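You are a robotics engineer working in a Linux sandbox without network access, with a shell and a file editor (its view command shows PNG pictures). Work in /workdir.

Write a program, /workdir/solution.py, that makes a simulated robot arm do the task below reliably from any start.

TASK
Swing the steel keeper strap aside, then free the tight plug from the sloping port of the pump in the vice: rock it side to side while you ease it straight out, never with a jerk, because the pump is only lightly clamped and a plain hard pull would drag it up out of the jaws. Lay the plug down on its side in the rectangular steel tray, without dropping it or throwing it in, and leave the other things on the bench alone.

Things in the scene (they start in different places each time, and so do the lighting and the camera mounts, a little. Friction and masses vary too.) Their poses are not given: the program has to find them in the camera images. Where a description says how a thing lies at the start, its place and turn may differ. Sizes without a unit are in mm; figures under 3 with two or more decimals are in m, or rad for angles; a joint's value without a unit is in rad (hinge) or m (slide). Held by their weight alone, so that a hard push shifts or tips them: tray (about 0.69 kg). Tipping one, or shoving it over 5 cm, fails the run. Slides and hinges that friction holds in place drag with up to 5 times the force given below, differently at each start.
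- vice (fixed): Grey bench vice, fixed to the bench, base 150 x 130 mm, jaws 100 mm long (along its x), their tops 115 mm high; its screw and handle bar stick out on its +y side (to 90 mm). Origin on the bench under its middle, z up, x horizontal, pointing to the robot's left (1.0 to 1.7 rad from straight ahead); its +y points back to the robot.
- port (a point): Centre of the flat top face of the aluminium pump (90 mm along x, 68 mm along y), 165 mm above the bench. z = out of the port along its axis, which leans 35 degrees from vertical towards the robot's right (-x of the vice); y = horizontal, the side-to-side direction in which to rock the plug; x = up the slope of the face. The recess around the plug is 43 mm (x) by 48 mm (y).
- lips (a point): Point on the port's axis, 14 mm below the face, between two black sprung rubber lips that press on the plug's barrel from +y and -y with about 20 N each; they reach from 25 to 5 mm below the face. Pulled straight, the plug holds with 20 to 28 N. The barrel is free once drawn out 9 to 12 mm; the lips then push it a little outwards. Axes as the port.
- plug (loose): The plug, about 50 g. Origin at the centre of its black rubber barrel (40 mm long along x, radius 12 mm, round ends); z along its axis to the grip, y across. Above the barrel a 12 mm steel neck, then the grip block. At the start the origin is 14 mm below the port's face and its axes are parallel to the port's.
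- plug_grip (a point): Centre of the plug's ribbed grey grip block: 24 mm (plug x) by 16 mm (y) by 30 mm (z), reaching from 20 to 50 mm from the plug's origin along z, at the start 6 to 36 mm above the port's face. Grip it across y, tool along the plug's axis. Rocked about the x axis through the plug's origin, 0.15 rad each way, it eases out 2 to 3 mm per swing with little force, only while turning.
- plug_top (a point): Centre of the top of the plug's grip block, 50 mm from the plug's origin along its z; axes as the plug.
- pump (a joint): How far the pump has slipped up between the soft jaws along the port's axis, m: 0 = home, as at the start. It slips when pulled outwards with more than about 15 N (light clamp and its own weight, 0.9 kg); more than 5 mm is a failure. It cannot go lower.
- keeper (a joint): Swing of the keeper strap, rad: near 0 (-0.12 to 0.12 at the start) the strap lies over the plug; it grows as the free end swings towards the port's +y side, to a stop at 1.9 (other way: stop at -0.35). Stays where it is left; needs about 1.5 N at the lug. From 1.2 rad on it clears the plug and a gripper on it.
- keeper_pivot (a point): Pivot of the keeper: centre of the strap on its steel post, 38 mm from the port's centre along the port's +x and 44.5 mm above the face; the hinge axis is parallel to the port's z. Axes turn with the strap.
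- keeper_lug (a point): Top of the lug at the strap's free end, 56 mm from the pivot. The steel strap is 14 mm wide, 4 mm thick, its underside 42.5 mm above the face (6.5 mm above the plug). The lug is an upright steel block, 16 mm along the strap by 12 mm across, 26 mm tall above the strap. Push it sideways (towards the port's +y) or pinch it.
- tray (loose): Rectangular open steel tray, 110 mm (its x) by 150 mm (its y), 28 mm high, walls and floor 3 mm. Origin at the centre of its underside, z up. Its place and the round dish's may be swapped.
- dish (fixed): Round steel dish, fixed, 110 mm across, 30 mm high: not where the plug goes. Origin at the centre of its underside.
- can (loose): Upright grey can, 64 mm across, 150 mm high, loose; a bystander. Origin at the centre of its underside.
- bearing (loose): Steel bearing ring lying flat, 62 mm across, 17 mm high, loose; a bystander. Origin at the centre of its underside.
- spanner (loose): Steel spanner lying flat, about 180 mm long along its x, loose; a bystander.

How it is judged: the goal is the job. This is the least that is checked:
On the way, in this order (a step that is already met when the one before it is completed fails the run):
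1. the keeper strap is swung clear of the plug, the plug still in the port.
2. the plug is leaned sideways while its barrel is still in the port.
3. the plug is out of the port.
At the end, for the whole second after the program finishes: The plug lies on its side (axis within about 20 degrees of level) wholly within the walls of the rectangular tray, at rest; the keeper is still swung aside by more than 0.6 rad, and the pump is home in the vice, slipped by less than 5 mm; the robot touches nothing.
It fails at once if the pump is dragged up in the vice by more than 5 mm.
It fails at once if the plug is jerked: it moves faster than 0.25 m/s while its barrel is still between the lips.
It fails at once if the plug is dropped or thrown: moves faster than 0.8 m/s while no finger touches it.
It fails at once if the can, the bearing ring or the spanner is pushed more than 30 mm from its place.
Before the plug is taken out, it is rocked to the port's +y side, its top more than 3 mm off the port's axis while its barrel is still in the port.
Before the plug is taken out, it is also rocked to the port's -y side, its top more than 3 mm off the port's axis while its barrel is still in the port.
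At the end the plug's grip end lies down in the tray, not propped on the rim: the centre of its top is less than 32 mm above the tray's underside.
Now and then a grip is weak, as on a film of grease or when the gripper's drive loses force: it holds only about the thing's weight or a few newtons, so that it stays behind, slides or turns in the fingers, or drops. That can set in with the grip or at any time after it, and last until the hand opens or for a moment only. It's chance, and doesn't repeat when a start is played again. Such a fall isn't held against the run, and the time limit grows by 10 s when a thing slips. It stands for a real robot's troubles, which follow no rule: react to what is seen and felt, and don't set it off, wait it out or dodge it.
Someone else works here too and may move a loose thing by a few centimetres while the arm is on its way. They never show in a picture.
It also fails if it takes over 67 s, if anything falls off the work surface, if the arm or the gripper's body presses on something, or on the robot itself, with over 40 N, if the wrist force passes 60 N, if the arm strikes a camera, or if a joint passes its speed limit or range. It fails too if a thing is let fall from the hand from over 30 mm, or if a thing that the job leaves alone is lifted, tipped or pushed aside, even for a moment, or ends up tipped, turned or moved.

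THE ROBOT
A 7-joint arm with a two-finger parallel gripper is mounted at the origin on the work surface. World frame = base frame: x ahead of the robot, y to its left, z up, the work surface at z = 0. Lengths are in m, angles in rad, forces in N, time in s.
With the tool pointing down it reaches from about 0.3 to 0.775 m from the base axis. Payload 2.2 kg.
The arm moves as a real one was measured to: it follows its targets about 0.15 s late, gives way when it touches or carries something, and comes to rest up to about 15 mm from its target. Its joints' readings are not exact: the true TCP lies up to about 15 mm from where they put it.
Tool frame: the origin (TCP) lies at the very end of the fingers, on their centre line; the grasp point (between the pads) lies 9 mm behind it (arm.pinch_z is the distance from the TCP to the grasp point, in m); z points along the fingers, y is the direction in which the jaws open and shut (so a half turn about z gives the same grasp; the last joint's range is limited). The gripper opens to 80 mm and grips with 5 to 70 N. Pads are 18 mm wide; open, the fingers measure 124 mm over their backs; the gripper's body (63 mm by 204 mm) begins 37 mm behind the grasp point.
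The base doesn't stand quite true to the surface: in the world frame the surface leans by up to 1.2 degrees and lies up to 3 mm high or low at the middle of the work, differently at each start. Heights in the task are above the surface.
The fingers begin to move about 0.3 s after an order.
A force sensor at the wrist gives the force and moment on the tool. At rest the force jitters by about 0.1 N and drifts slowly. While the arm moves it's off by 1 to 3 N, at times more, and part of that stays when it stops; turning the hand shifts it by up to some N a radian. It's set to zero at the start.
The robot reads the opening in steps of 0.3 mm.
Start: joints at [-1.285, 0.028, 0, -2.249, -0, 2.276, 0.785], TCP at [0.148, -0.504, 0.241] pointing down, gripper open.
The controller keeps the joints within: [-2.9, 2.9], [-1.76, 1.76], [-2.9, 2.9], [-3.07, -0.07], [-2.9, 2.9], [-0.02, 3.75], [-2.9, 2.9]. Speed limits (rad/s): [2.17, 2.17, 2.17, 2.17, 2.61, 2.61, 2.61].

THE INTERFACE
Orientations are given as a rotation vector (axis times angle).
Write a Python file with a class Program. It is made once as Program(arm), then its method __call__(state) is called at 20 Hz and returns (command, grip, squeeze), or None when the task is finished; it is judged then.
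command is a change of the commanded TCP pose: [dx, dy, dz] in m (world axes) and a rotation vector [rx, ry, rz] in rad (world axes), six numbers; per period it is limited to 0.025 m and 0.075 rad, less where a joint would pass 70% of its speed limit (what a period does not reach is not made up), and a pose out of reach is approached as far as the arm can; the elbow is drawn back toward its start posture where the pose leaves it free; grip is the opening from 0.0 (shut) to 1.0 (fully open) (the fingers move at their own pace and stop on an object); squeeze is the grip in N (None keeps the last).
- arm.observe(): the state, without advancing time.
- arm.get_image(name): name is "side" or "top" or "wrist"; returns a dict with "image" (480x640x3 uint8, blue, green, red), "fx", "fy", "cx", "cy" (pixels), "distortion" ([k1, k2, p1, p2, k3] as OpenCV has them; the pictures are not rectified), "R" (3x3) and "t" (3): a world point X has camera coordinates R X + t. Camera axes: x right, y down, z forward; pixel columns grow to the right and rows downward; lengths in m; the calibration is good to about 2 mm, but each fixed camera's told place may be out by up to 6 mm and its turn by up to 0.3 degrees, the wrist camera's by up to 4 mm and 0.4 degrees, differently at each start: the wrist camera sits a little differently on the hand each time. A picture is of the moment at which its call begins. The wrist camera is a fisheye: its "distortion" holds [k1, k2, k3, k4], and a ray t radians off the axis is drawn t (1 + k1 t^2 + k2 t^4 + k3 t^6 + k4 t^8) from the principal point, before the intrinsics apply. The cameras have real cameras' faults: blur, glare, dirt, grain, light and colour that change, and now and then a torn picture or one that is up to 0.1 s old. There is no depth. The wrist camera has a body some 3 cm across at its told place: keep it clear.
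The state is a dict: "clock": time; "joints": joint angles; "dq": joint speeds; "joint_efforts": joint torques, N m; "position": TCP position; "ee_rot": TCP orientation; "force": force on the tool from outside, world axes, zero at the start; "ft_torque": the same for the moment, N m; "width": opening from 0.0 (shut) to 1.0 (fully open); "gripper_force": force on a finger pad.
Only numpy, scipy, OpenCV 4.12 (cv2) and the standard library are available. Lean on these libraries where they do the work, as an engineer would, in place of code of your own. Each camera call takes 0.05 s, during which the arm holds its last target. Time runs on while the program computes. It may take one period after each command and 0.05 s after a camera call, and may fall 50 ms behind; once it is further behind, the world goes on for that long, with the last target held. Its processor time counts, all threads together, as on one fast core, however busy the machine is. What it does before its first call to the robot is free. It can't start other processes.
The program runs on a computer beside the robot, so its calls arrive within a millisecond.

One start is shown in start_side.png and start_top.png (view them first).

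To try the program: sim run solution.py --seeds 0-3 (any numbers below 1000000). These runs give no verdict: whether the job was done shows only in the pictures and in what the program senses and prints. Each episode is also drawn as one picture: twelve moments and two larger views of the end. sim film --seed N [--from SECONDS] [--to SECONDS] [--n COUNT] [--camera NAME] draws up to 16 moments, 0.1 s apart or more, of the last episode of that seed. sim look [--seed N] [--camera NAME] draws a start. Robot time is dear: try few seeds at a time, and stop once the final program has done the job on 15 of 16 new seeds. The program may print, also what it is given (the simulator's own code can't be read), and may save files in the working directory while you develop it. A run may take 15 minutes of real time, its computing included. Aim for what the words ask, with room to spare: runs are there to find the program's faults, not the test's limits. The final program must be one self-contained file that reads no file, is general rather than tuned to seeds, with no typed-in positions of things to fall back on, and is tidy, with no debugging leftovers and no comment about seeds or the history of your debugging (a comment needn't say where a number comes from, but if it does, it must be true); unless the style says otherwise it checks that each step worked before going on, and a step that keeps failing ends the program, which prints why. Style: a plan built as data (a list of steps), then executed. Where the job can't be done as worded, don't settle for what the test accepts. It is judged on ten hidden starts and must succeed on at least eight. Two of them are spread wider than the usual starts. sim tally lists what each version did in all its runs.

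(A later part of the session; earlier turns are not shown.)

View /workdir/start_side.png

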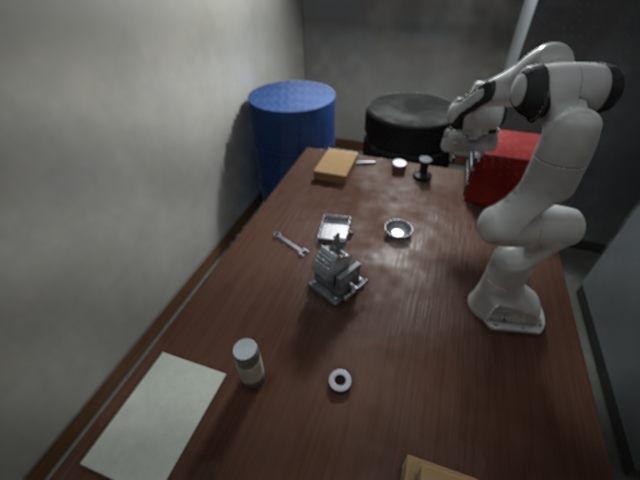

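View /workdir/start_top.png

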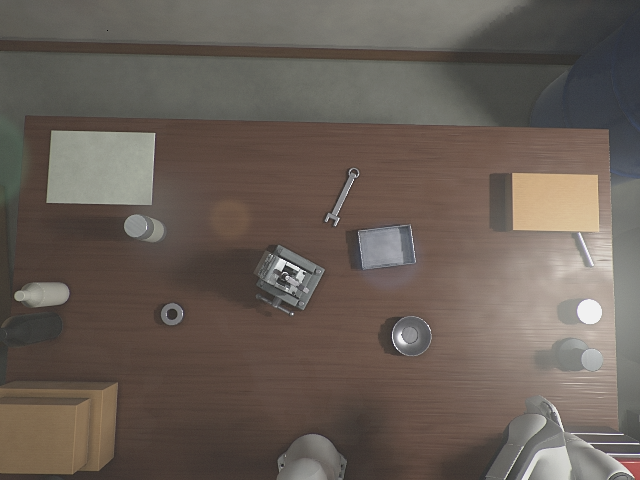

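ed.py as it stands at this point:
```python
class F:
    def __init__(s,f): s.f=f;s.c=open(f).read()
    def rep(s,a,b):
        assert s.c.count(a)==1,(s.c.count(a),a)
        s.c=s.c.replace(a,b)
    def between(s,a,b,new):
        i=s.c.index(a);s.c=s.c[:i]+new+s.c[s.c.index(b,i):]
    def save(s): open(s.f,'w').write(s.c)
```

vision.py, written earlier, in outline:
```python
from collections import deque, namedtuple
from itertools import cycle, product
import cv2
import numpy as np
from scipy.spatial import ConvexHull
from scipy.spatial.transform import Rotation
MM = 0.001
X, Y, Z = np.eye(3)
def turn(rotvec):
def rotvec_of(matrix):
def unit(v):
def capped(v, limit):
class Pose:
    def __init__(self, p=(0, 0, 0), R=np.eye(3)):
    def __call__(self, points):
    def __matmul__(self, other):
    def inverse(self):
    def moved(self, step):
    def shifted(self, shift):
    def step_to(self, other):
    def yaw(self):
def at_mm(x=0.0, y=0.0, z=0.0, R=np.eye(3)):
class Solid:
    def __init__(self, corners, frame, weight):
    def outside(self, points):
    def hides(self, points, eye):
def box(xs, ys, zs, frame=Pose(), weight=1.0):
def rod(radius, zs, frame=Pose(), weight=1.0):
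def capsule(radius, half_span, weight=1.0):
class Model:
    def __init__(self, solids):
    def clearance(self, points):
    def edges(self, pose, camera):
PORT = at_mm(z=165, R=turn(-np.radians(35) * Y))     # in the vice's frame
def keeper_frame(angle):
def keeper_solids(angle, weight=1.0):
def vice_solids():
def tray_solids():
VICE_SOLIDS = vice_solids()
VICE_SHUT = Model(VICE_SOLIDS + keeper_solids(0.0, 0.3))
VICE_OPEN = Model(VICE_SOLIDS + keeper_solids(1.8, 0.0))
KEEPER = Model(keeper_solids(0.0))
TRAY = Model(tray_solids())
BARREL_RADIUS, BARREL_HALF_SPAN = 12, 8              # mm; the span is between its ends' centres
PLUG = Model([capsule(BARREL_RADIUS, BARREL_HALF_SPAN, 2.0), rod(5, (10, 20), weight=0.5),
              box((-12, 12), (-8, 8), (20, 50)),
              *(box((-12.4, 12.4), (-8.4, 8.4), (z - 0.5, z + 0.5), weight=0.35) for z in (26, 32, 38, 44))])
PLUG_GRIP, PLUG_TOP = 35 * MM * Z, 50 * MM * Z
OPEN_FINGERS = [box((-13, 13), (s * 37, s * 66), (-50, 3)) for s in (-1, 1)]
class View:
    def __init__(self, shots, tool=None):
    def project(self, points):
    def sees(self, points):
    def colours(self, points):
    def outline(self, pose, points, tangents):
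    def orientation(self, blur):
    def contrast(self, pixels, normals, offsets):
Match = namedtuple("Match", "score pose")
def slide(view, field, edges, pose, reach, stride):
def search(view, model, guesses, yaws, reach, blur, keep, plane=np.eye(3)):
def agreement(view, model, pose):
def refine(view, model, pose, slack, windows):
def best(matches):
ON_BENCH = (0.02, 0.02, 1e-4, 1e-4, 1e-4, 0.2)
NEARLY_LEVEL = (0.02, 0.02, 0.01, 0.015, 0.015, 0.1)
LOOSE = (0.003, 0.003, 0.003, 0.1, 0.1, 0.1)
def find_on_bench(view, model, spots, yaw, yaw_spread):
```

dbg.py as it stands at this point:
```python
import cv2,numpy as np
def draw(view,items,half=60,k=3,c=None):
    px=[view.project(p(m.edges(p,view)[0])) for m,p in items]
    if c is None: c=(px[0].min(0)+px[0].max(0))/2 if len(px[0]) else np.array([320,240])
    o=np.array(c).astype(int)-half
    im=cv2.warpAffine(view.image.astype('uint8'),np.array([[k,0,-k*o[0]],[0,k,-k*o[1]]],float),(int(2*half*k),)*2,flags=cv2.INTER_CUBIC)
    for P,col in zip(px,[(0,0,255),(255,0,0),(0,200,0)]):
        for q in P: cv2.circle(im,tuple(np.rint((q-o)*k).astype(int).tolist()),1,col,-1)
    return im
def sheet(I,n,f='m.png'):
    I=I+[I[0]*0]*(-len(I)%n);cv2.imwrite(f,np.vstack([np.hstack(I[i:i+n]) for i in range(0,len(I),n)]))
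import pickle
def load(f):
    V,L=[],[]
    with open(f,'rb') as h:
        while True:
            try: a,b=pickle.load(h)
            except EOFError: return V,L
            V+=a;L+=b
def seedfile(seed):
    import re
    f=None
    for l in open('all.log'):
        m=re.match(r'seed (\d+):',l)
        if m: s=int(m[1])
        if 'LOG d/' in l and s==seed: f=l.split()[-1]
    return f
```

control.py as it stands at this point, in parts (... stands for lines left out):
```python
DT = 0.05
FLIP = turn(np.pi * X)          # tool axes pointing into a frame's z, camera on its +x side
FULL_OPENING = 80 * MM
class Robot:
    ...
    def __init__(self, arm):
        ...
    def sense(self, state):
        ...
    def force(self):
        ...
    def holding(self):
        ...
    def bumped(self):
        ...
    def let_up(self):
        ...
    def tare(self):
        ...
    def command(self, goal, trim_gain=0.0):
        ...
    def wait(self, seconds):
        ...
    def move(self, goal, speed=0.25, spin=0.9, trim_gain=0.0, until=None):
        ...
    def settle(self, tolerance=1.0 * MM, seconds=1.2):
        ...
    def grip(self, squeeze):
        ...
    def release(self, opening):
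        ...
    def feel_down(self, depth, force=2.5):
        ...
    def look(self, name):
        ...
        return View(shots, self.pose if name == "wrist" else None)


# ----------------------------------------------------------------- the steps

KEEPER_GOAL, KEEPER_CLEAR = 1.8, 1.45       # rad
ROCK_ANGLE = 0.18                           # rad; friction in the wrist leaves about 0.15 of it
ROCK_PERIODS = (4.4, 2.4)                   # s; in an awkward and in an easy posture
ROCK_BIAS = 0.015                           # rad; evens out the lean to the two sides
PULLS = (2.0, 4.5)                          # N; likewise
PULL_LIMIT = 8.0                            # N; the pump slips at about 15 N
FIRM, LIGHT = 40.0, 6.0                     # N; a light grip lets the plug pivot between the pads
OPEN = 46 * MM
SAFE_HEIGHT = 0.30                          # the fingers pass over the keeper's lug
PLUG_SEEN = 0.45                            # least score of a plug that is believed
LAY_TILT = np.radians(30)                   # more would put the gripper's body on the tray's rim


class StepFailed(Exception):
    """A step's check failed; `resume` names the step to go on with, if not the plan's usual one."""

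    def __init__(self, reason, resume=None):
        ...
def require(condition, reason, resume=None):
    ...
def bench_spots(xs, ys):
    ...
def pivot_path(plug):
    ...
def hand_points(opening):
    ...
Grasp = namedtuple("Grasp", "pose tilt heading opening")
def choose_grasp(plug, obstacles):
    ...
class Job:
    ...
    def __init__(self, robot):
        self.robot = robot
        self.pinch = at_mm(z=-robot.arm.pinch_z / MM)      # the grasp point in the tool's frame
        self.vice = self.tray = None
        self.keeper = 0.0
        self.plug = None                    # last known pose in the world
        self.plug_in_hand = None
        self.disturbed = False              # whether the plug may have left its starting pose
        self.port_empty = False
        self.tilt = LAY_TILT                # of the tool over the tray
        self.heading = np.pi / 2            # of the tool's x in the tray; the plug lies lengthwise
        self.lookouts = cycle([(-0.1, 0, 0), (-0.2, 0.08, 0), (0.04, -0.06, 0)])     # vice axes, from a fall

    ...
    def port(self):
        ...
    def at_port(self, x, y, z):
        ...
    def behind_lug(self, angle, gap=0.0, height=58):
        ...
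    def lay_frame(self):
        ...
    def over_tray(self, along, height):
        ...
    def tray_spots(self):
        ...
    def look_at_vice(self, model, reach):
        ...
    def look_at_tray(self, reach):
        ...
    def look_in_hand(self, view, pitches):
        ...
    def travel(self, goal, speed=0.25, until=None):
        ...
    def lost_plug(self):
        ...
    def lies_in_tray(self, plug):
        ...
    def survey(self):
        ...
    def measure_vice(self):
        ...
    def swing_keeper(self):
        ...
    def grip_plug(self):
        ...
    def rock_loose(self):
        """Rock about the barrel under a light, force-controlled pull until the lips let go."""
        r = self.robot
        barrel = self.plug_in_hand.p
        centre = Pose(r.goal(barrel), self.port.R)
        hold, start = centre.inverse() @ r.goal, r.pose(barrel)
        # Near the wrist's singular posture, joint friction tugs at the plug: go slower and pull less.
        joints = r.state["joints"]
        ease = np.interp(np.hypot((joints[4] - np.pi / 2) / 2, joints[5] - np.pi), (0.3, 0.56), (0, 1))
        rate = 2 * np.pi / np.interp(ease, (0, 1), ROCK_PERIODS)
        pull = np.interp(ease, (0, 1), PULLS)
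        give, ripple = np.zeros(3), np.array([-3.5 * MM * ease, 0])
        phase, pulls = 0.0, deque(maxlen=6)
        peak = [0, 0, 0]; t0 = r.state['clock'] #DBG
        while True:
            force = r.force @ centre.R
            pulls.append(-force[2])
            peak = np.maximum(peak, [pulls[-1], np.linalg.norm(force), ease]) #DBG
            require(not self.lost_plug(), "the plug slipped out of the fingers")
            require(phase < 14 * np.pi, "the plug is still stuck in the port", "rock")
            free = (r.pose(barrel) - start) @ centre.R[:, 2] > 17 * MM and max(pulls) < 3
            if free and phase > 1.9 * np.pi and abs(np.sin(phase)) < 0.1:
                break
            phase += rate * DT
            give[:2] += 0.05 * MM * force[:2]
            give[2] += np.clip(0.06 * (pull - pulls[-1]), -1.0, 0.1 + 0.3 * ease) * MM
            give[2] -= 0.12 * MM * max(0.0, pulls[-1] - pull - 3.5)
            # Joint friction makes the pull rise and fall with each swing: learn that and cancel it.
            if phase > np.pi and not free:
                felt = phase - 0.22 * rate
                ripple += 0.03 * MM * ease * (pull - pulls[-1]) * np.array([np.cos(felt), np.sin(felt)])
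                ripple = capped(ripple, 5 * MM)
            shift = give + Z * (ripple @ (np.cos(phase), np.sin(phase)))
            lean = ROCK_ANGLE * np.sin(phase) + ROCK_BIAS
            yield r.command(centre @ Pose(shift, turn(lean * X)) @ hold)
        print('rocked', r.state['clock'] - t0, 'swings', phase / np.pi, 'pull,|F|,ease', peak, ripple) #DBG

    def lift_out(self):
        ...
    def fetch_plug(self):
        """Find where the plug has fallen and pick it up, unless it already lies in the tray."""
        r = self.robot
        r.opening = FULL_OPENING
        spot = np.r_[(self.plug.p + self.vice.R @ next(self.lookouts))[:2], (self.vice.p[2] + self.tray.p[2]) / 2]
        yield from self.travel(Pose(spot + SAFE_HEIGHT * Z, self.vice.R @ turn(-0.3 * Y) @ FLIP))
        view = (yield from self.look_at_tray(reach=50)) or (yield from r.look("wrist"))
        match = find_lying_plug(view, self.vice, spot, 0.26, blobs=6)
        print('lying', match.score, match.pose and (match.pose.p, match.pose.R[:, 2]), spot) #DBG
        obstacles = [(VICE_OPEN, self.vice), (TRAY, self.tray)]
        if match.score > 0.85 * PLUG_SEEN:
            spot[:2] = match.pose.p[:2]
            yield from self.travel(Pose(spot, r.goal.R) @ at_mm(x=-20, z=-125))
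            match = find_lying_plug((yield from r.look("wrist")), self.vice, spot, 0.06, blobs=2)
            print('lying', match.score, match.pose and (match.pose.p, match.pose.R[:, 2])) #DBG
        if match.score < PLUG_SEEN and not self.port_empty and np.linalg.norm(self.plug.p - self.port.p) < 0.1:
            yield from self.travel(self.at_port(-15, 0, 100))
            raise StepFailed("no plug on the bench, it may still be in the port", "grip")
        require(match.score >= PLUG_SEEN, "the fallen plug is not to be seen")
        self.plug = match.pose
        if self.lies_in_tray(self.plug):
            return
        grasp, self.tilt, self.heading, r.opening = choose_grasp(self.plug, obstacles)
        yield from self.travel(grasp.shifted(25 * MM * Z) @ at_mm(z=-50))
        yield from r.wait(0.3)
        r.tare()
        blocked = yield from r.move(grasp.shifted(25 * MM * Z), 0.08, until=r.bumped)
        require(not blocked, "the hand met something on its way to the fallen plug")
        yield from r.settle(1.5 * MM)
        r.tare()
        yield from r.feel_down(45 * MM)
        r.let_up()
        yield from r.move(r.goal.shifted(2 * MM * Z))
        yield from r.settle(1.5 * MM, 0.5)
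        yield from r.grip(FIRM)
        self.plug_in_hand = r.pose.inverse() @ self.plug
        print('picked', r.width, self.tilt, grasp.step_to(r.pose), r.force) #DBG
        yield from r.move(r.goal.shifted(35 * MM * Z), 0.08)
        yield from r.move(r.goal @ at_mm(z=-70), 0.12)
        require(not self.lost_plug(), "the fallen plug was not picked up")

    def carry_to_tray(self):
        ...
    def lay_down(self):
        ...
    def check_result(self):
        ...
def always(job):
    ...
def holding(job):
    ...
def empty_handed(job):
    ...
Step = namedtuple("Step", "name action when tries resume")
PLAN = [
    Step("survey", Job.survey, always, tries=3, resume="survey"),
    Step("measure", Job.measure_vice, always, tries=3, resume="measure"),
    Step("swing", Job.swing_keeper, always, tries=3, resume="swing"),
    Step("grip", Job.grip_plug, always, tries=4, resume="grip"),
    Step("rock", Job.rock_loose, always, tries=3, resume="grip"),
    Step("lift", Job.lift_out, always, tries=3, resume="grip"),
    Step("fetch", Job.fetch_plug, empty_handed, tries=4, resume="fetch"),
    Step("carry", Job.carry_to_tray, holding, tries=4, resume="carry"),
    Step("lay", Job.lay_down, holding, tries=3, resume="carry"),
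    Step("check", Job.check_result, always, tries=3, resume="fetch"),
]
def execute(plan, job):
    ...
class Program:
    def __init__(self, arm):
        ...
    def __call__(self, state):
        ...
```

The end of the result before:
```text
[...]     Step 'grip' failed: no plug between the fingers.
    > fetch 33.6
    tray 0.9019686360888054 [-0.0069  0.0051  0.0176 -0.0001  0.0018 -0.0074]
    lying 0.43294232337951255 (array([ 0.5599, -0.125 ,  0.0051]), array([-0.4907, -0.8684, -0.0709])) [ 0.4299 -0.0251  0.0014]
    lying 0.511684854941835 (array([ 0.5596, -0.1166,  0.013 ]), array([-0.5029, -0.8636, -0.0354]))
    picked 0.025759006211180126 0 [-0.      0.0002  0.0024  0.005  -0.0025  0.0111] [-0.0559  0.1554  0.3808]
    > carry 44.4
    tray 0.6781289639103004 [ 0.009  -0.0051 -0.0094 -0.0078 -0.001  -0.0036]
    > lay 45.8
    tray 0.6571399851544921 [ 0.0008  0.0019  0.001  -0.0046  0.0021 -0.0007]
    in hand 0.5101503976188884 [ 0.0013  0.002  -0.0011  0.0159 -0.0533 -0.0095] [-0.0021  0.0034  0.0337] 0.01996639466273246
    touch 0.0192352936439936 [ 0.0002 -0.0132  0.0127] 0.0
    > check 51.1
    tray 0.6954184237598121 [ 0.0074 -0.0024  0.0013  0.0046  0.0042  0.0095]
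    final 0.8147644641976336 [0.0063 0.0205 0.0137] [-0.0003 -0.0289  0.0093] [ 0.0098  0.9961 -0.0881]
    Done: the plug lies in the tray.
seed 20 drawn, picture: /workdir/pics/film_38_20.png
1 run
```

```bash
cd /workdir; python3 - <<'E'
from ed import F
c=F('control.py')
c.rep('(4.4, 2.4)','(5.4, 2.4)')
c.between('PULLS =','FIRM, LIGHT','''PULL, PULL_LIMIT = 4.5, 8.0                 # N; the pump slips at about 15 N
''')
c.rep('go slower and pull less','go slower')
c.rep('''        pull = np.interp(ease, (0, 1), PULLS)
''','')
c.between('            give[2] += np.clip','            # Joint friction makes','''            pull = PULL + np.interp(phase / np.pi, (5, 9), (0, 2))      # a little more for a stubborn plug
            give[2] += np.clip(0.06 * (pull - pulls[-1]), -1.0, 0.4) * MM
            give[2] -= 0.15 * MM * max(0.0, pulls[-1] - PULL_LIMIT)
''')
c.rep('0.03 * MM * ease * (pull','0.012 * MM * rate * (pull')
c.rep('PLUG_SEEN = 0.45','PLUG_SEEN = 0.36')
c.rep('[(-0.1, 0, 0), (-0.2, 0.08, 0), (0.04, -0.06, 0)]','[(-0.12, 0, 0), (0.04, -0.05, 0), (-0.22, 0.06, 0)]')
c.rep('''        spot = np.r_[(self.plug.p + self.vice.R @ next(self.lookouts))[:2], (self.vice.p[2] + self.tray.p[2]) / 2]
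''','''        fell_on_pump = np.linalg.norm(self.plug.p - self.port.p) < 0.1
        spot = self.plug.p + self.vice.R @ (next(self.lookouts) - 0.08 * fell_on_pump * X)   # down the slope
        spot[2] = (self.vice.p[2] + self.tray.p[2]) / 2
''')
c.rep('not self.port_empty and np.linalg.norm(self.plug.p - self.port.p) < 0.1:','fell_on_pump and not self.port_empty:')
c.save()
E
cat > t4.py <<'E'
from vision import *;from dbg import *;import glob
I=[]
for f in sorted(glob.glob('d/r*')):
    try: V,L=load(f)
    except Exception: continue
    if len(V)<9 or len(V)==16 or L[-1][5] is None: continue
    for t,s,tool,w in V[4:-1]:
        if w<.075 or not tool: continue
        v=View([s],Pose(*tool));T=Pose(*tool);hi=T.p[2]>.2;tz=L[-1][5][0][2]
        c=np.r_[T.p[:2] if hi else T([.02,0,.125])[:2],tz]
        m=find_lying_plug(v,Pose(*L[-1][4]),c,.26 if hi else .1,6 if hi else 3)
        im=draw(v,[(PLUG,m.pose)],55,1.8);cv2.putText(im,'%s %.2f %.2f'%('HL'[1-int(hi)],m.score,ribbedness(v,m.pose)),(3,18),0,.6,(0,255,255),2);I.append((m.score,im))
sheet([i for _,i in sorted(I,key=lambda x:x[0])],9)
E
OMP_NUM_THREADS=1 python3 t4.py
```

View /workdir/m.png

```bash
cd /workdir; cat vision.py control.py | grep -v '#DBG' > solution.py; wc solution.py; awk 'length>112{print FILENAME": "FNR": "length}' solution.py; grep -v '#DBG' control.py
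```

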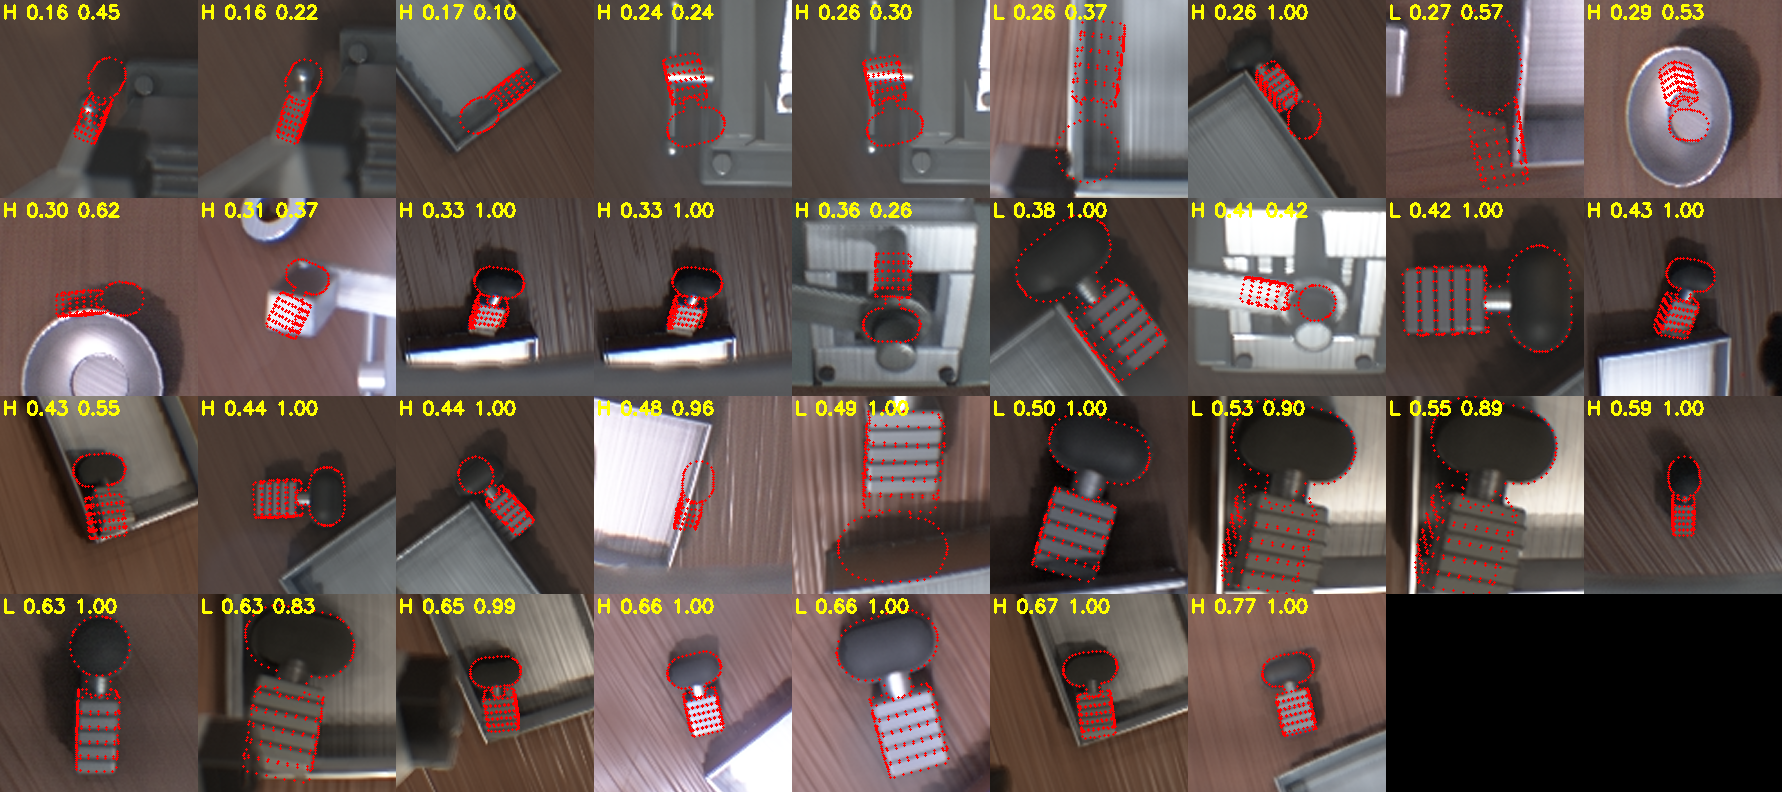

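```text
 1001  5773 46614 solution.py
solution.py: 628: 113
solution.py: 634: 113


# ------------------------------------------------------------------- the arm

DT = 0.05
FLIP = turn(np.pi * X)          # tool axes pointing into a frame's z, camera on its +x side
FULL_OPENING = 80 * MM


class Robot:
    """Motion primitives. Each is a generator that yields one command per period."""

    def __init__(self, arm):
        self.arm = arm
        self.forces = deque(maxlen=6)
        self.sense(arm.observe())
        self.goal = self.sent = self.pose
        self.recent_goals = deque([self.pose] * 4, maxlen=4)
        self.trim = np.zeros(6)                 # added to the goal to cancel the arm's resting error
        self.opening, self.squeeze = FULL_OPENING, 20.0
        self.force_zero = np.zeros(3)

    def sense(self, state):
        self.state = state
        self.pose = Pose(state["position"], turn(state["ee_rot"]))
        self.width = state["width"] * FULL_OPENING
        self.forces.append(np.array(state["force"]))

    @property
    def force(self):
        return np.mean(list(self.forces)[-2:], 0) - self.force_zero

    @property
    def holding(self):
        return self.opening == 0 and self.width > 6 * MM

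    def bumped(self):
        return np.linalg.norm(self.force) > 7

    def let_up(self):
        """Stop pressing: aim at where the arm is."""
        self.goal, self.trim = self.pose, np.zeros(6)
        self.recent_goals.extend([self.pose] * 4)

    def tare(self):
        self.force_zero = np.mean(self.forces, 0)

    def command(self, goal, trim_gain=0.0):
        self.trim += trim_gain * self.pose.step_to(self.recent_goals[0])
        self.goal = goal
        self.recent_goals.append(goal)
        step = self.sent.step_to(goal.moved(self.trim))
        step = np.r_[capped(step[:3], 0.024), capped(step[3:], 0.072)]
        self.sent = self.sent.moved(step)
        return step, self.opening / FULL_OPENING, self.squeeze

    def wait(self, seconds):
        for _ in range(round(seconds / DT)):
            yield self.command(self.goal)

    def move(self, goal, speed=0.25, spin=0.9, trim_gain=0.0, until=None):
        """Move in a straight line; return True if `until()` stopped the move."""
        start, step = self.goal, self.goal.step_to(goal)
        distance, angle = np.linalg.norm(step[:3]), np.linalg.norm(step[3:])
        count = int(max(distance / speed, angle / spin, 2.2 * distance ** 0.5, 0.2) / DT)
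        for u in np.arange(1, count + 1) / count:
            if until and until():
                return True
            yield self.command(start.moved(step * u * u * (3 - 2 * u)), trim_gain)
        return False

    def settle(self, tolerance=1.0 * MM, seconds=1.2):
        """Trim until the measured pose is on the goal."""
        yield from self.wait(0.15)
        for _ in range(round(seconds / DT)):
            error = self.pose.step_to(self.goal)
            if np.linalg.norm(error[:3]) < tolerance and np.linalg.norm(error[3:]) < 12 * tolerance:
                return
            yield self.command(self.goal, 0.14)

    def grip(self, squeeze):
        """Shut the fingers and wait until they have stopped."""
        self.opening, self.squeeze = 0.0, squeeze
        yield from self.wait(0.5)
        for _ in range(12):
            before = self.width
            yield from self.wait(0.1)
            if abs(self.width - before) < 0.5 * MM:
                return

    def release(self, opening):
        self.opening = opening
        for _ in range(30):
            if abs(self.width - opening) < 2 * MM:
                return
            yield self.command(self.goal)

    def feel_down(self, depth, force=2.5):
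        """Sink slowly, keeping the line; return whether something pushed back within `depth`."""
        for _ in range(round(depth / MM)):
            yield self.command(self.goal.shifted(-MM * Z), np.array([0.08, 0.08, 0, 0, 0, 0]))
            if self.force[2] > force:
                return True
        return False

    def look(self, name):
        """Stand still and take a picture."""
        if name == "wrist":
            for _ in range(20):
                yield self.command(self.goal)
                if np.abs(self.state["dq"]).max() < 0.015:
                    break
        shots = [self.arm.get_image(name) for _ in range(3)]
        self.sense(self.arm.observe())
        return View(shots, self.pose if name == "wrist" else None)


# ----------------------------------------------------------------- the steps

KEEPER_GOAL, KEEPER_CLEAR = 1.8, 1.45       # rad
ROCK_ANGLE = 0.18                           # rad; friction in the wrist leaves about 0.15 of it
ROCK_PERIODS = (5.4, 2.4)                   # s; in an awkward and in an easy posture
ROCK_BIAS = 0.015                           # rad; evens out the lean to the two sides
PULL, PULL_LIMIT = 4.5, 8.0                 # N; the pump slips at about 15 N
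FIRM, LIGHT = 40.0, 6.0                     # N; a light grip lets the plug pivot between the pads
OPEN = 46 * MM
SAFE_HEIGHT = 0.30                          # the fingers pass over the keeper's lug
PLUG_SEEN = 0.36                            # least score of a plug that is believed
LAY_TILT = np.radians(30)                   # more would put the gripper's body on the tray's rim


class StepFailed(Exception):
    """A step's check failed; `resume` names the step to go on with, if not the plan's usual one."""

    def __init__(self, reason, resume=None):
        super().__init__(reason)
        self.resume = resume


def require(condition, reason, resume=None):
    if not condition:
        raise StepFailed(reason, resume)


def bench_spots(xs, ys):
    return [np.array([x, y, 0]) for x, y in product(np.arange(*xs, 0.085), np.arange(*ys, 0.085))]


def pivot_path(plug):
    """The angle through which a plug must tip to lie level, and the fingers' path as its barrel rolls.

    The plug's pose is taken about the grasp point, with z up; its grip end goes down towards -x.
    """
    if plug.R[2, 2] < 0.3:
        return 0.0, np.zeros((1, 3))
    swing = np.arctan2(plug.R[2, 2], -plug.R[0, 2])
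    foot = min(plug(BARREL_HALF_SPAN * MM * np.array([X, -X])), key=lambda p: p[0])
    return swing, np.array([foot - turn(-a * Y) @ foot - BARREL_RADIUS * MM * a * X
                            for a in np.arange(0, swing + 0.15, 0.022)])


def hand_points(opening):
    """Points spread over the fingers, body, wrist and camera, in the tool's frame."""
    inner = opening / MM / 2
    blocks = [((-32, 32), (-102, 102), (-110, -48)), ((-50, 50), (-50, 50), (-250, -110)),
              ((58, 94), (-35, 1), (-108, -72))]
    for s in (-1, 1):
        blocks += [((-9, 9), (s * inner, s * (inner + 14)), (-24, -4)),
                   ((-10, 10), (s * inner, s * (inner + 22)), (-46, -30))]
    return MM * np.array([point for block in blocks for point in
                          product(*(np.linspace(a, b, 3 + int(abs(b - a) / 20)) for a, b in block))])


Grasp = namedtuple("Grasp", "pose tilt heading opening")


def choose_grasp(plug, obstacles):
    """The plainest grasp of a lying plug, across its block or end to end, that clears the obstacles."""
    axis_yaw = np.arctan2(plug.R[1, 2], plug.R[0, 2])
    easy_yaw = np.arctan2(plug.p[1], plug.p[0]) + np.pi / 4     # the last joint in mid-range
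    kinds = [(32, 0, OPEN), (32, 0, 36 * MM), (19, np.pi / 2, 78 * MM)]     # place along the plug, turn, opening
    options = []
    for rank, (place, quarter, opening) in enumerate(kinds):
        hand = hand_points(opening)
        for flip, skew, tilt in product((0, np.pi), (0, -0.25, 0.25), (0, -0.3, 0.3, LAY_TILT)):
            twist = (axis_yaw + quarter + flip + skew - easy_yaw + np.pi) % (2 * np.pi) - np.pi
            pose = Pose(plug(place * MM * Z), turn((easy_yaw + twist) * Z) @ turn(-tilt * Y) @ FLIP) @ at_mm(z=5)
            room = min(model.clearance(frame.inverse()(pose(hand))).min() for model, frame in obstacles)
            if abs(twist) < 2.3 and room > 1.5 * MM:
                cost = 0.2 * rank + abs(tilt) + 2 * abs(skew) + 0.1 * abs(twist) - 60 * min(room, 0.01)
                options.append((cost, Grasp(pose, tilt, np.pi / 2 - quarter, opening)))
    require(options, "the hand cannot reach the plug where it lies")
    return min(options, key=lambda option: option[0])[1]


class Job:
    """What is known about the scene, and one method for each step of the plan."""

    def __init__(self, robot):
        self.robot = robot
        self.pinch = at_mm(z=-robot.arm.pinch_z / MM)      # the grasp point in the tool's frame
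        self.vice = self.tray = None
        self.keeper = 0.0
        self.plug = None                    # last known pose in the world
        self.plug_in_hand = None
        self.disturbed = False              # whether the plug may have left its starting pose
        self.port_empty = False
        self.tilt = LAY_TILT                # of the tool over the tray
        self.heading = np.pi / 2            # of the tool's x in the tray; the plug lies lengthwise
        self.lookouts = cycle([(-0.12, 0, 0), (0.04, -0.05, 0), (-0.22, 0.06, 0)])     # vice axes, from a fall

    # Places and looks that several steps use.

    @property
    def port(self):
        return self.vice @ PORT

    def at_port(self, x, y, z):
        return self.port @ at_mm(x, y, z, FLIP)

    def behind_lug(self, angle, gap=0.0, height=58):
        """The tool pose that puts the shut fingers' leading corner `gap` mm behind the lug's side."""
        x, y, _ = keeper_frame(angle)(np.array([-56, -6 - gap, 0]) * MM) / MM
        return self.at_port(x - 9 * np.tanh(3 * np.sin(angle) + 0.2),
                            y - 14 * np.tanh(2.5 * np.cos(angle) + 0.3), height)

    @property
    def lay_frame(self):
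        """The tray's frame, turned to the tool's heading."""
        return self.tray @ Pose(R=turn(self.heading * Z))

    def over_tray(self, along, height):
        return self.lay_frame @ at_mm(along, 0, height, turn(-self.tilt * Y) @ FLIP) @ self.pinch.inverse()

    def tray_spots(self):
        return [s for s in bench_spots((0.30, 0.76), (-0.5, 0.1)) if np.linalg.norm(s - self.vice.p) > 0.16]

    def look_at_vice(self, model, reach):
        view = yield from self.robot.look("wrist")
        match = find_near(view, model, self.vice, reach)
        require(match.score > 0.3, "the wrist camera does not recognise the vice")
        self.vice = match.pose
        return view

    def look_at_tray(self, reach):
        view = yield from self.robot.look("wrist")
        match = find_near(view, TRAY, self.tray, reach, np.arange(-0.4, 0.41, 0.1))
        if match.score < 0.45:
            return None
        self.tray = match.pose
        return view

    def look_in_hand(self, view, pitches):
        """Measure how the plug has slid or turned between the pads."""
        pinch = view.tool @ self.pinch
        held = self.pinch.inverse() @ self.plug_in_hand
        guesses = [pinch @ Pose(R=turn(pitch * Y)) @ held for pitch in pitches]
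        match = find_plug(view, guesses, reach=20, plane=pinch.R[:, 1:], doubt=0.3)
        if match.score > 0.25:
            self.plug_in_hand = view.tool.inverse() @ match.pose

    def travel(self, goal, speed=0.25, until=None):
        """Go straight if the hand passes clear of the vice, else over the top of it."""
        r = self.robot
        start, step, hand = r.goal, r.goal.step_to(goal), hand_points(FULL_OPENING)
        swept = np.vstack([start.moved(u * step)(hand) for u in np.linspace(0.1, 0.9, 9)])
        stops = [goal]
        if VICE_OPEN.clearance(self.vice.inverse()(swept)).min() < 12 * MM:
            stops = [p.shifted(max(0, SAFE_HEIGHT - p.p[2]) * Z) for p in (start, goal)] + stops
        for stop in stops:
            yield from r.move(stop, speed, spin=0.7, until=until)

    def lost_plug(self):
        if self.robot.holding:
            self.plug = self.robot.pose @ self.plug_in_hand
        return not self.robot.holding

    def lies_in_tray(self, plug):
        plug = self.tray.inverse() @ plug
        inside = np.all(np.abs(plug(PLUG.samples[:, :3])[:, :2]) < (55 * MM, 75 * MM))
        return inside and abs(plug.R[2, 2]) < 0.34 and plug(PLUG_TOP)[2] < 32 * MM

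    # The steps.

    def survey(self):
        view = yield from self.robot.look("top")
        vice = find_on_bench(view, VICE_SHUT, bench_spots((0.36, 0.80), (-0.14, 0.38)), 1.35, 0.6)
        require(vice.score > 0.35, "no vice in the top picture")
        self.vice = vice.pose
        tray = find_on_bench(view, TRAY, self.tray_spots(), 0.0, 0.6)
        self.tray = tray.pose

    def measure_vice(self):
        r = self.robot
        lookout = self.at_port(-25, -20, 115)
        yield from r.move(lookout.shifted(0.02 * Z), speed=0.3)
        yield from r.move(lookout)
        view = yield from self.look_at_vice(VICE_SHUT, reach=66)
        self.keeper = keeper_angle(view, self.vice, -0.28, 0.29)

    def swing_keeper(self):
        r = self.robot
        r.opening = 0.0
        yield from r.move(self.behind_lug(self.keeper, 10, 88))
        yield from r.settle(2 * MM)
        yield from r.release(0.0)
        r.tare()
        blocked = yield from r.move(self.behind_lug(self.keeper, 10), 0.04, trim_gain=0.04, until=r.bumped)
        angle = self.keeper
        if not blocked:
            yield from r.move(self.behind_lug(angle), 0.03, trim_gain=0.08)
            for angle in np.r_[np.arange(angle, KEEPER_GOAL, 0.03), [KEEPER_GOAL] * 30]:
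                yield r.command(self.behind_lug(angle), 0.1)
                lag = (r.goal.p - r.pose.p) @ self.port.R[:, 0]
                if np.linalg.norm(r.force) > 20 or (angle == KEEPER_GOAL and lag < 1.5 * MM):
                    break
        r.let_up()
        yield from r.move(r.goal.shifted(-6 * MM * (self.port @ keeper_frame(angle)).R[:, 1]))
        yield from r.move(r.goal.shifted(32 * MM * self.port.R[:, 2]))
        r.opening = OPEN
        yield from r.move(self.at_port(-15, 0, 88))
        view = yield from self.look_at_vice(VICE_OPEN, reach=18)
        self.keeper = keeper_angle(view, self.vice, self.keeper - 0.08, 1.98)
        require(self.keeper > KEEPER_CLEAR, f"the keeper stands at only {self.keeper:.2f} rad")

    def grip_plug(self):
        r = self.robot
        yield from r.release(OPEN)
        yield from r.move(self.at_port(0, 0, 65 if self.disturbed else 55), 0.1)
        yield from r.settle(2 * MM)
        yield from self.look_at_vice(VICE_OPEN, reach=18)
        plug = self.port @ at_mm(z=-10 if self.disturbed else -14)
        grasp = Pose(plug(PLUG_GRIP + 2 * MM * Z), self.port.R @ FLIP) @ self.pinch.inverse()
        r.tare()
        blocked = yield from r.move(grasp, 0.045, trim_gain=0.06, until=r.bumped)
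        require(not blocked, "the hand met something on its way to the plug")
        yield from r.settle(0.8 * MM)
        r.tare()
        yield from r.grip(FIRM)
        if not r.holding:
            self.port_empty = self.disturbed
            yield from r.move(self.at_port(-10, 0, 90), 0.1)
            raise StepFailed("no plug between the fingers", "fetch" if self.disturbed else None)
        self.plug, self.plug_in_hand, self.disturbed = plug, grasp.inverse() @ plug, True
        self.tilt, self.heading = LAY_TILT, np.pi / 2

    def rock_loose(self):
        """Rock about the barrel under a light, force-controlled pull until the lips let go."""
        r = self.robot
        barrel = self.plug_in_hand.p
        centre = Pose(r.goal(barrel), self.port.R)
        hold, start = centre.inverse() @ r.goal, r.pose(barrel)
        # Near the wrist's singular posture, joint friction tugs at the plug: go slower.
        joints = r.state["joints"]
        ease = np.interp(np.hypot((joints[4] - np.pi / 2) / 2, joints[5] - np.pi), (0.3, 0.56), (0, 1))
        rate = 2 * np.pi / np.interp(ease, (0, 1), ROCK_PERIODS)
        give, ripple = np.zeros(3), np.array([-3.5 * MM * ease, 0])
        phase, pulls = 0.0, deque(maxlen=6)
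        while True:
            force = r.force @ centre.R
            pulls.append(-force[2])
            require(not self.lost_plug(), "the plug slipped out of the fingers")
            require(phase < 14 * np.pi, "the plug is still stuck in the port", "rock")
            free = (r.pose(barrel) - start) @ centre.R[:, 2] > 17 * MM and max(pulls) < 3
            if free and phase > 1.9 * np.pi and abs(np.sin(phase)) < 0.1:
                break
            phase += rate * DT
            give[:2] += 0.05 * MM * force[:2]
            pull = PULL + np.interp(phase / np.pi, (5, 9), (0, 2))      # a little more for a stubborn plug
            give[2] += np.clip(0.06 * (pull - pulls[-1]), -1.0, 0.4) * MM
            give[2] -= 0.15 * MM * max(0.0, pulls[-1] - PULL_LIMIT)
            # Joint friction makes the pull rise and fall with each swing: learn that and cancel it.
            if phase > np.pi and not free:
                felt = phase - 0.22 * rate
                ripple += 0.012 * MM * rate * (pull - pulls[-1]) * np.array([np.cos(felt), np.sin(felt)])
                ripple = capped(ripple, 5 * MM)
            shift = give + Z * (ripple @ (np.cos(phase), np.sin(phase)))
            lean = ROCK_ANGLE * np.sin(phase) + ROCK_BIAS
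            yield r.command(centre @ Pose(shift, turn(lean * X)) @ hold)

    def lift_out(self):
        r = self.robot
        axis = self.port.R[:, 2]
        rise = max(0.0, 72 * MM - (r.pose.p - self.port.p) @ axis)
        stopped = yield from r.move(r.goal.shifted(rise * axis), 0.035,
                                    until=lambda: self.lost_plug() or -r.force @ axis > PULL_LIMIT)
        if stopped:
            r.let_up()
        require(r.holding, "the plug slipped out of the fingers")
        require(not stopped, "the lips still hold the plug", "rock")

    def fetch_plug(self):
        """Find where the plug has fallen and pick it up, unless it already lies in the tray."""
        r = self.robot
        r.opening = FULL_OPENING
        fell_on_pump = np.linalg.norm(self.plug.p - self.port.p) < 0.1
        spot = self.plug.p + self.vice.R @ (next(self.lookouts) - 0.08 * fell_on_pump * X)   # down the slope
        spot[2] = (self.vice.p[2] + self.tray.p[2]) / 2
        yield from self.travel(Pose(spot + SAFE_HEIGHT * Z, self.vice.R @ turn(-0.3 * Y) @ FLIP))
        view = (yield from self.look_at_tray(reach=50)) or (yield from r.look("wrist"))
        match = find_lying_plug(view, self.vice, spot, 0.26, blobs=6)
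        obstacles = [(VICE_OPEN, self.vice), (TRAY, self.tray)]
        if match.score > 0.85 * PLUG_SEEN:
            spot[:2] = match.pose.p[:2]
            yield from self.travel(Pose(spot, r.goal.R) @ at_mm(x=-20, z=-125))
            match = find_lying_plug((yield from r.look("wrist")), self.vice, spot, 0.06, blobs=2)
        if match.score < PLUG_SEEN and fell_on_pump and not self.port_empty:
            yield from self.travel(self.at_port(-15, 0, 100))
            raise StepFailed("no plug on the bench, it may still be in the port", "grip")
        require(match.score >= PLUG_SEEN, "the fallen plug is not to be seen")
        self.plug = match.pose
        if self.lies_in_tray(self.plug):
            return
        grasp, self.tilt, self.heading, r.opening = choose_grasp(self.plug, obstacles)
        yield from self.travel(grasp.shifted(25 * MM * Z) @ at_mm(z=-50))
        yield from r.wait(0.3)
        r.tare()
        blocked = yield from r.move(grasp.shifted(25 * MM * Z), 0.08, until=r.bumped)
        require(not blocked, "the hand met something on its way to the fallen plug")
        yield from r.settle(1.5 * MM)
        r.tare()
        yield from r.feel_down(45 * MM)
        r.let_up()
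        yield from r.move(r.goal.shifted(2 * MM * Z))
        yield from r.settle(1.5 * MM, 0.5)
        yield from r.grip(FIRM)
        self.plug_in_hand = r.pose.inverse() @ self.plug
        yield from r.move(r.goal.shifted(35 * MM * Z), 0.08)
        yield from r.move(r.goal @ at_mm(z=-70), 0.12)
        require(not self.lost_plug(), "the fallen plug was not picked up")

    def carry_to_tray(self):
        r = self.robot
        yield from self.travel(self.over_tray(-65, 135), 0.2, until=self.lost_plug)
        view = r.holding and (yield from self.look_at_tray(reach=120))
        require(r.holding, "the plug fell on the way", "fetch")
        if not view:
            spots = self.tray_spots()
            lookout = Pose(np.mean(spots, 0) + SAFE_HEIGHT * Z, turn(np.pi / 2 * Z) @ turn(-0.3 * Y) @ FLIP)
            yield from self.travel(lookout, 0.2, until=self.lost_plug)
            self.tray = find_on_bench((yield from r.look("wrist")), TRAY, spots, 0.0, 0.6).pose or self.tray
            raise StepFailed("the tray is not where it was expected")

    def lay_down(self):
        """Stand the barrel on the tray's floor, then let the plug pivot in the fingers until level."""
        r = self.robot
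        yield from r.move(self.over_tray(-20, 85), 0.1, until=self.lost_plug)
        view = yield from self.look_at_tray(reach=90)
        require(not self.lost_plug(), "the plug fell over the tray", "check")
        require(view, "the tray has moved")
        self.look_in_hand(view, np.arange(-0.9, 0.91, 0.15))
        plug = self.lay_frame.inverse() @ self.over_tray(0, 0) @ self.plug_in_hand
        swing, path = pivot_path(plug)
        middle = path[-1] + turn(-swing * Y) @ plug(19 * MM * Z)
        lowest = min(plug(PLUG.samples[:, :3])[:, 2].min(), -12 * MM)
        r.tare()
        blocked = yield from r.move(self.over_tray(-middle[0] / MM, 22 - lowest / MM), 0.06, until=r.bumped)
        require(not blocked, "the hand met something over the tray")
        yield from r.settle(2 * MM)
        r.tare()
        touched = yield from r.feel_down(60 * MM)
        require(not self.lost_plug(), "the plug fell into the tray", "check")
        require(touched, "the tray's floor was not felt")
        r.squeeze = LIGHT
        for _ in range(2):
            if swing == 0:
                break
            yield from r.wait(0.3)
            end_height = r.pose.p[2] + path[-1, 2]
            for step in np.diff(path, axis=0):
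                yield r.command(r.goal.shifted(self.lay_frame.R @ step + 0.08 * MM * (r.force[2] - 2.5) * Z))
                to_go = r.pose.p[2] - end_height
                if to_go < 2.5 * MM or np.linalg.norm(r.force) > (4.5 if to_go < 8 * MM else 8):
                    break
            view = yield from r.look("wrist")
            self.look_in_hand(view, np.arange(0, swing + 0.4, 0.15))
            about_pinch = Pose(r.pose(self.pinch.p), self.lay_frame.R).inverse()
            swing, path = pivot_path(about_pinch @ r.pose @ self.plug_in_hand)
        require(not self.lost_plug(), "the plug slid out onto the tray's floor", "check")
        require(swing < 0.7, "the plug would not turn onto its side")
        yield from r.release(min(r.width + 20 * MM, FULL_OPENING))

    def check_result(self):
        r = self.robot
        yield from r.move(r.goal.shifted(45 * MM * Z), 0.08)
        r.opening = FULL_OPENING
        yield from self.travel(self.over_tray(-55, 110), 0.15)
        view = yield from self.look_at_tray(reach=90)
        require(view, "the tray is not to be seen")
        match = find_lying_plug(view, self.vice, self.tray(3 * MM * Z), 0.11, blobs=3)
        require(match.score > PLUG_SEEN and self.lies_in_tray(match.pose), "the plug is not lying in the tray")


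# ------------------------------------------------------------------ the plan

def always(job):
    return True


def holding(job):
    return job.robot.holding


def empty_handed(job):
    return not job.robot.holding


# A step runs `when` its condition holds; after a failure the plan goes on at `resume`.
Step = namedtuple("Step", "name action when tries resume")

PLAN = [
    Step("survey", Job.survey, always, tries=3, resume="survey"),
    Step("measure", Job.measure_vice, always, tries=3, resume="measure"),
    Step("swing", Job.swing_keeper, always, tries=3, resume="swing"),
    Step("grip", Job.grip_plug, always, tries=4, resume="grip"),
    Step("rock", Job.rock_loose, always, tries=3, resume="grip"),
    Step("lift", Job.lift_out, always, tries=3, resume="grip"),
    Step("fetch", Job.fetch_plug, empty_handed, tries=4, resume="fetch"),
    Step("carry", Job.carry_to_tray, holding, tries=4, resume="carry"),
    Step("lay", Job.lay_down, holding, tries=3, resume="carry"),
    Step("check", Job.check_result, always, tries=3, resume="fetch"),
]


def execute(plan, job):
    """Run the steps in order, going back after a failure until a step has used up its tries."""
    names = [step.name for step in plan]
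    failures = dict.fromkeys(names, 0)
    index = 0
    while index < len(plan):
        step = plan[index]
        try:
            if step.when(job):
                yield from step.action(job)
            index += 1
        except StepFailed as failure:
            failures[step.name] += 1
            print(f"Step '{step.name}' failed: {failure}.")
            if failures[step.name] >= step.tries:
                print(f"Giving up: step '{step.name}' failed {step.tries} times.")
                return
            index = names.index(failure.resume or step.resume)
    print("Done: the plug lies in the tray.")


class Program:
    def __init__(self, arm):
        self.robot = Robot(arm)
        self.job = Job(self.robot)
        self.commands = execute(PLAN, self.job)

    def __call__(self, state):
        self.robot.sense(state)
        return next(self.commands, None)
```

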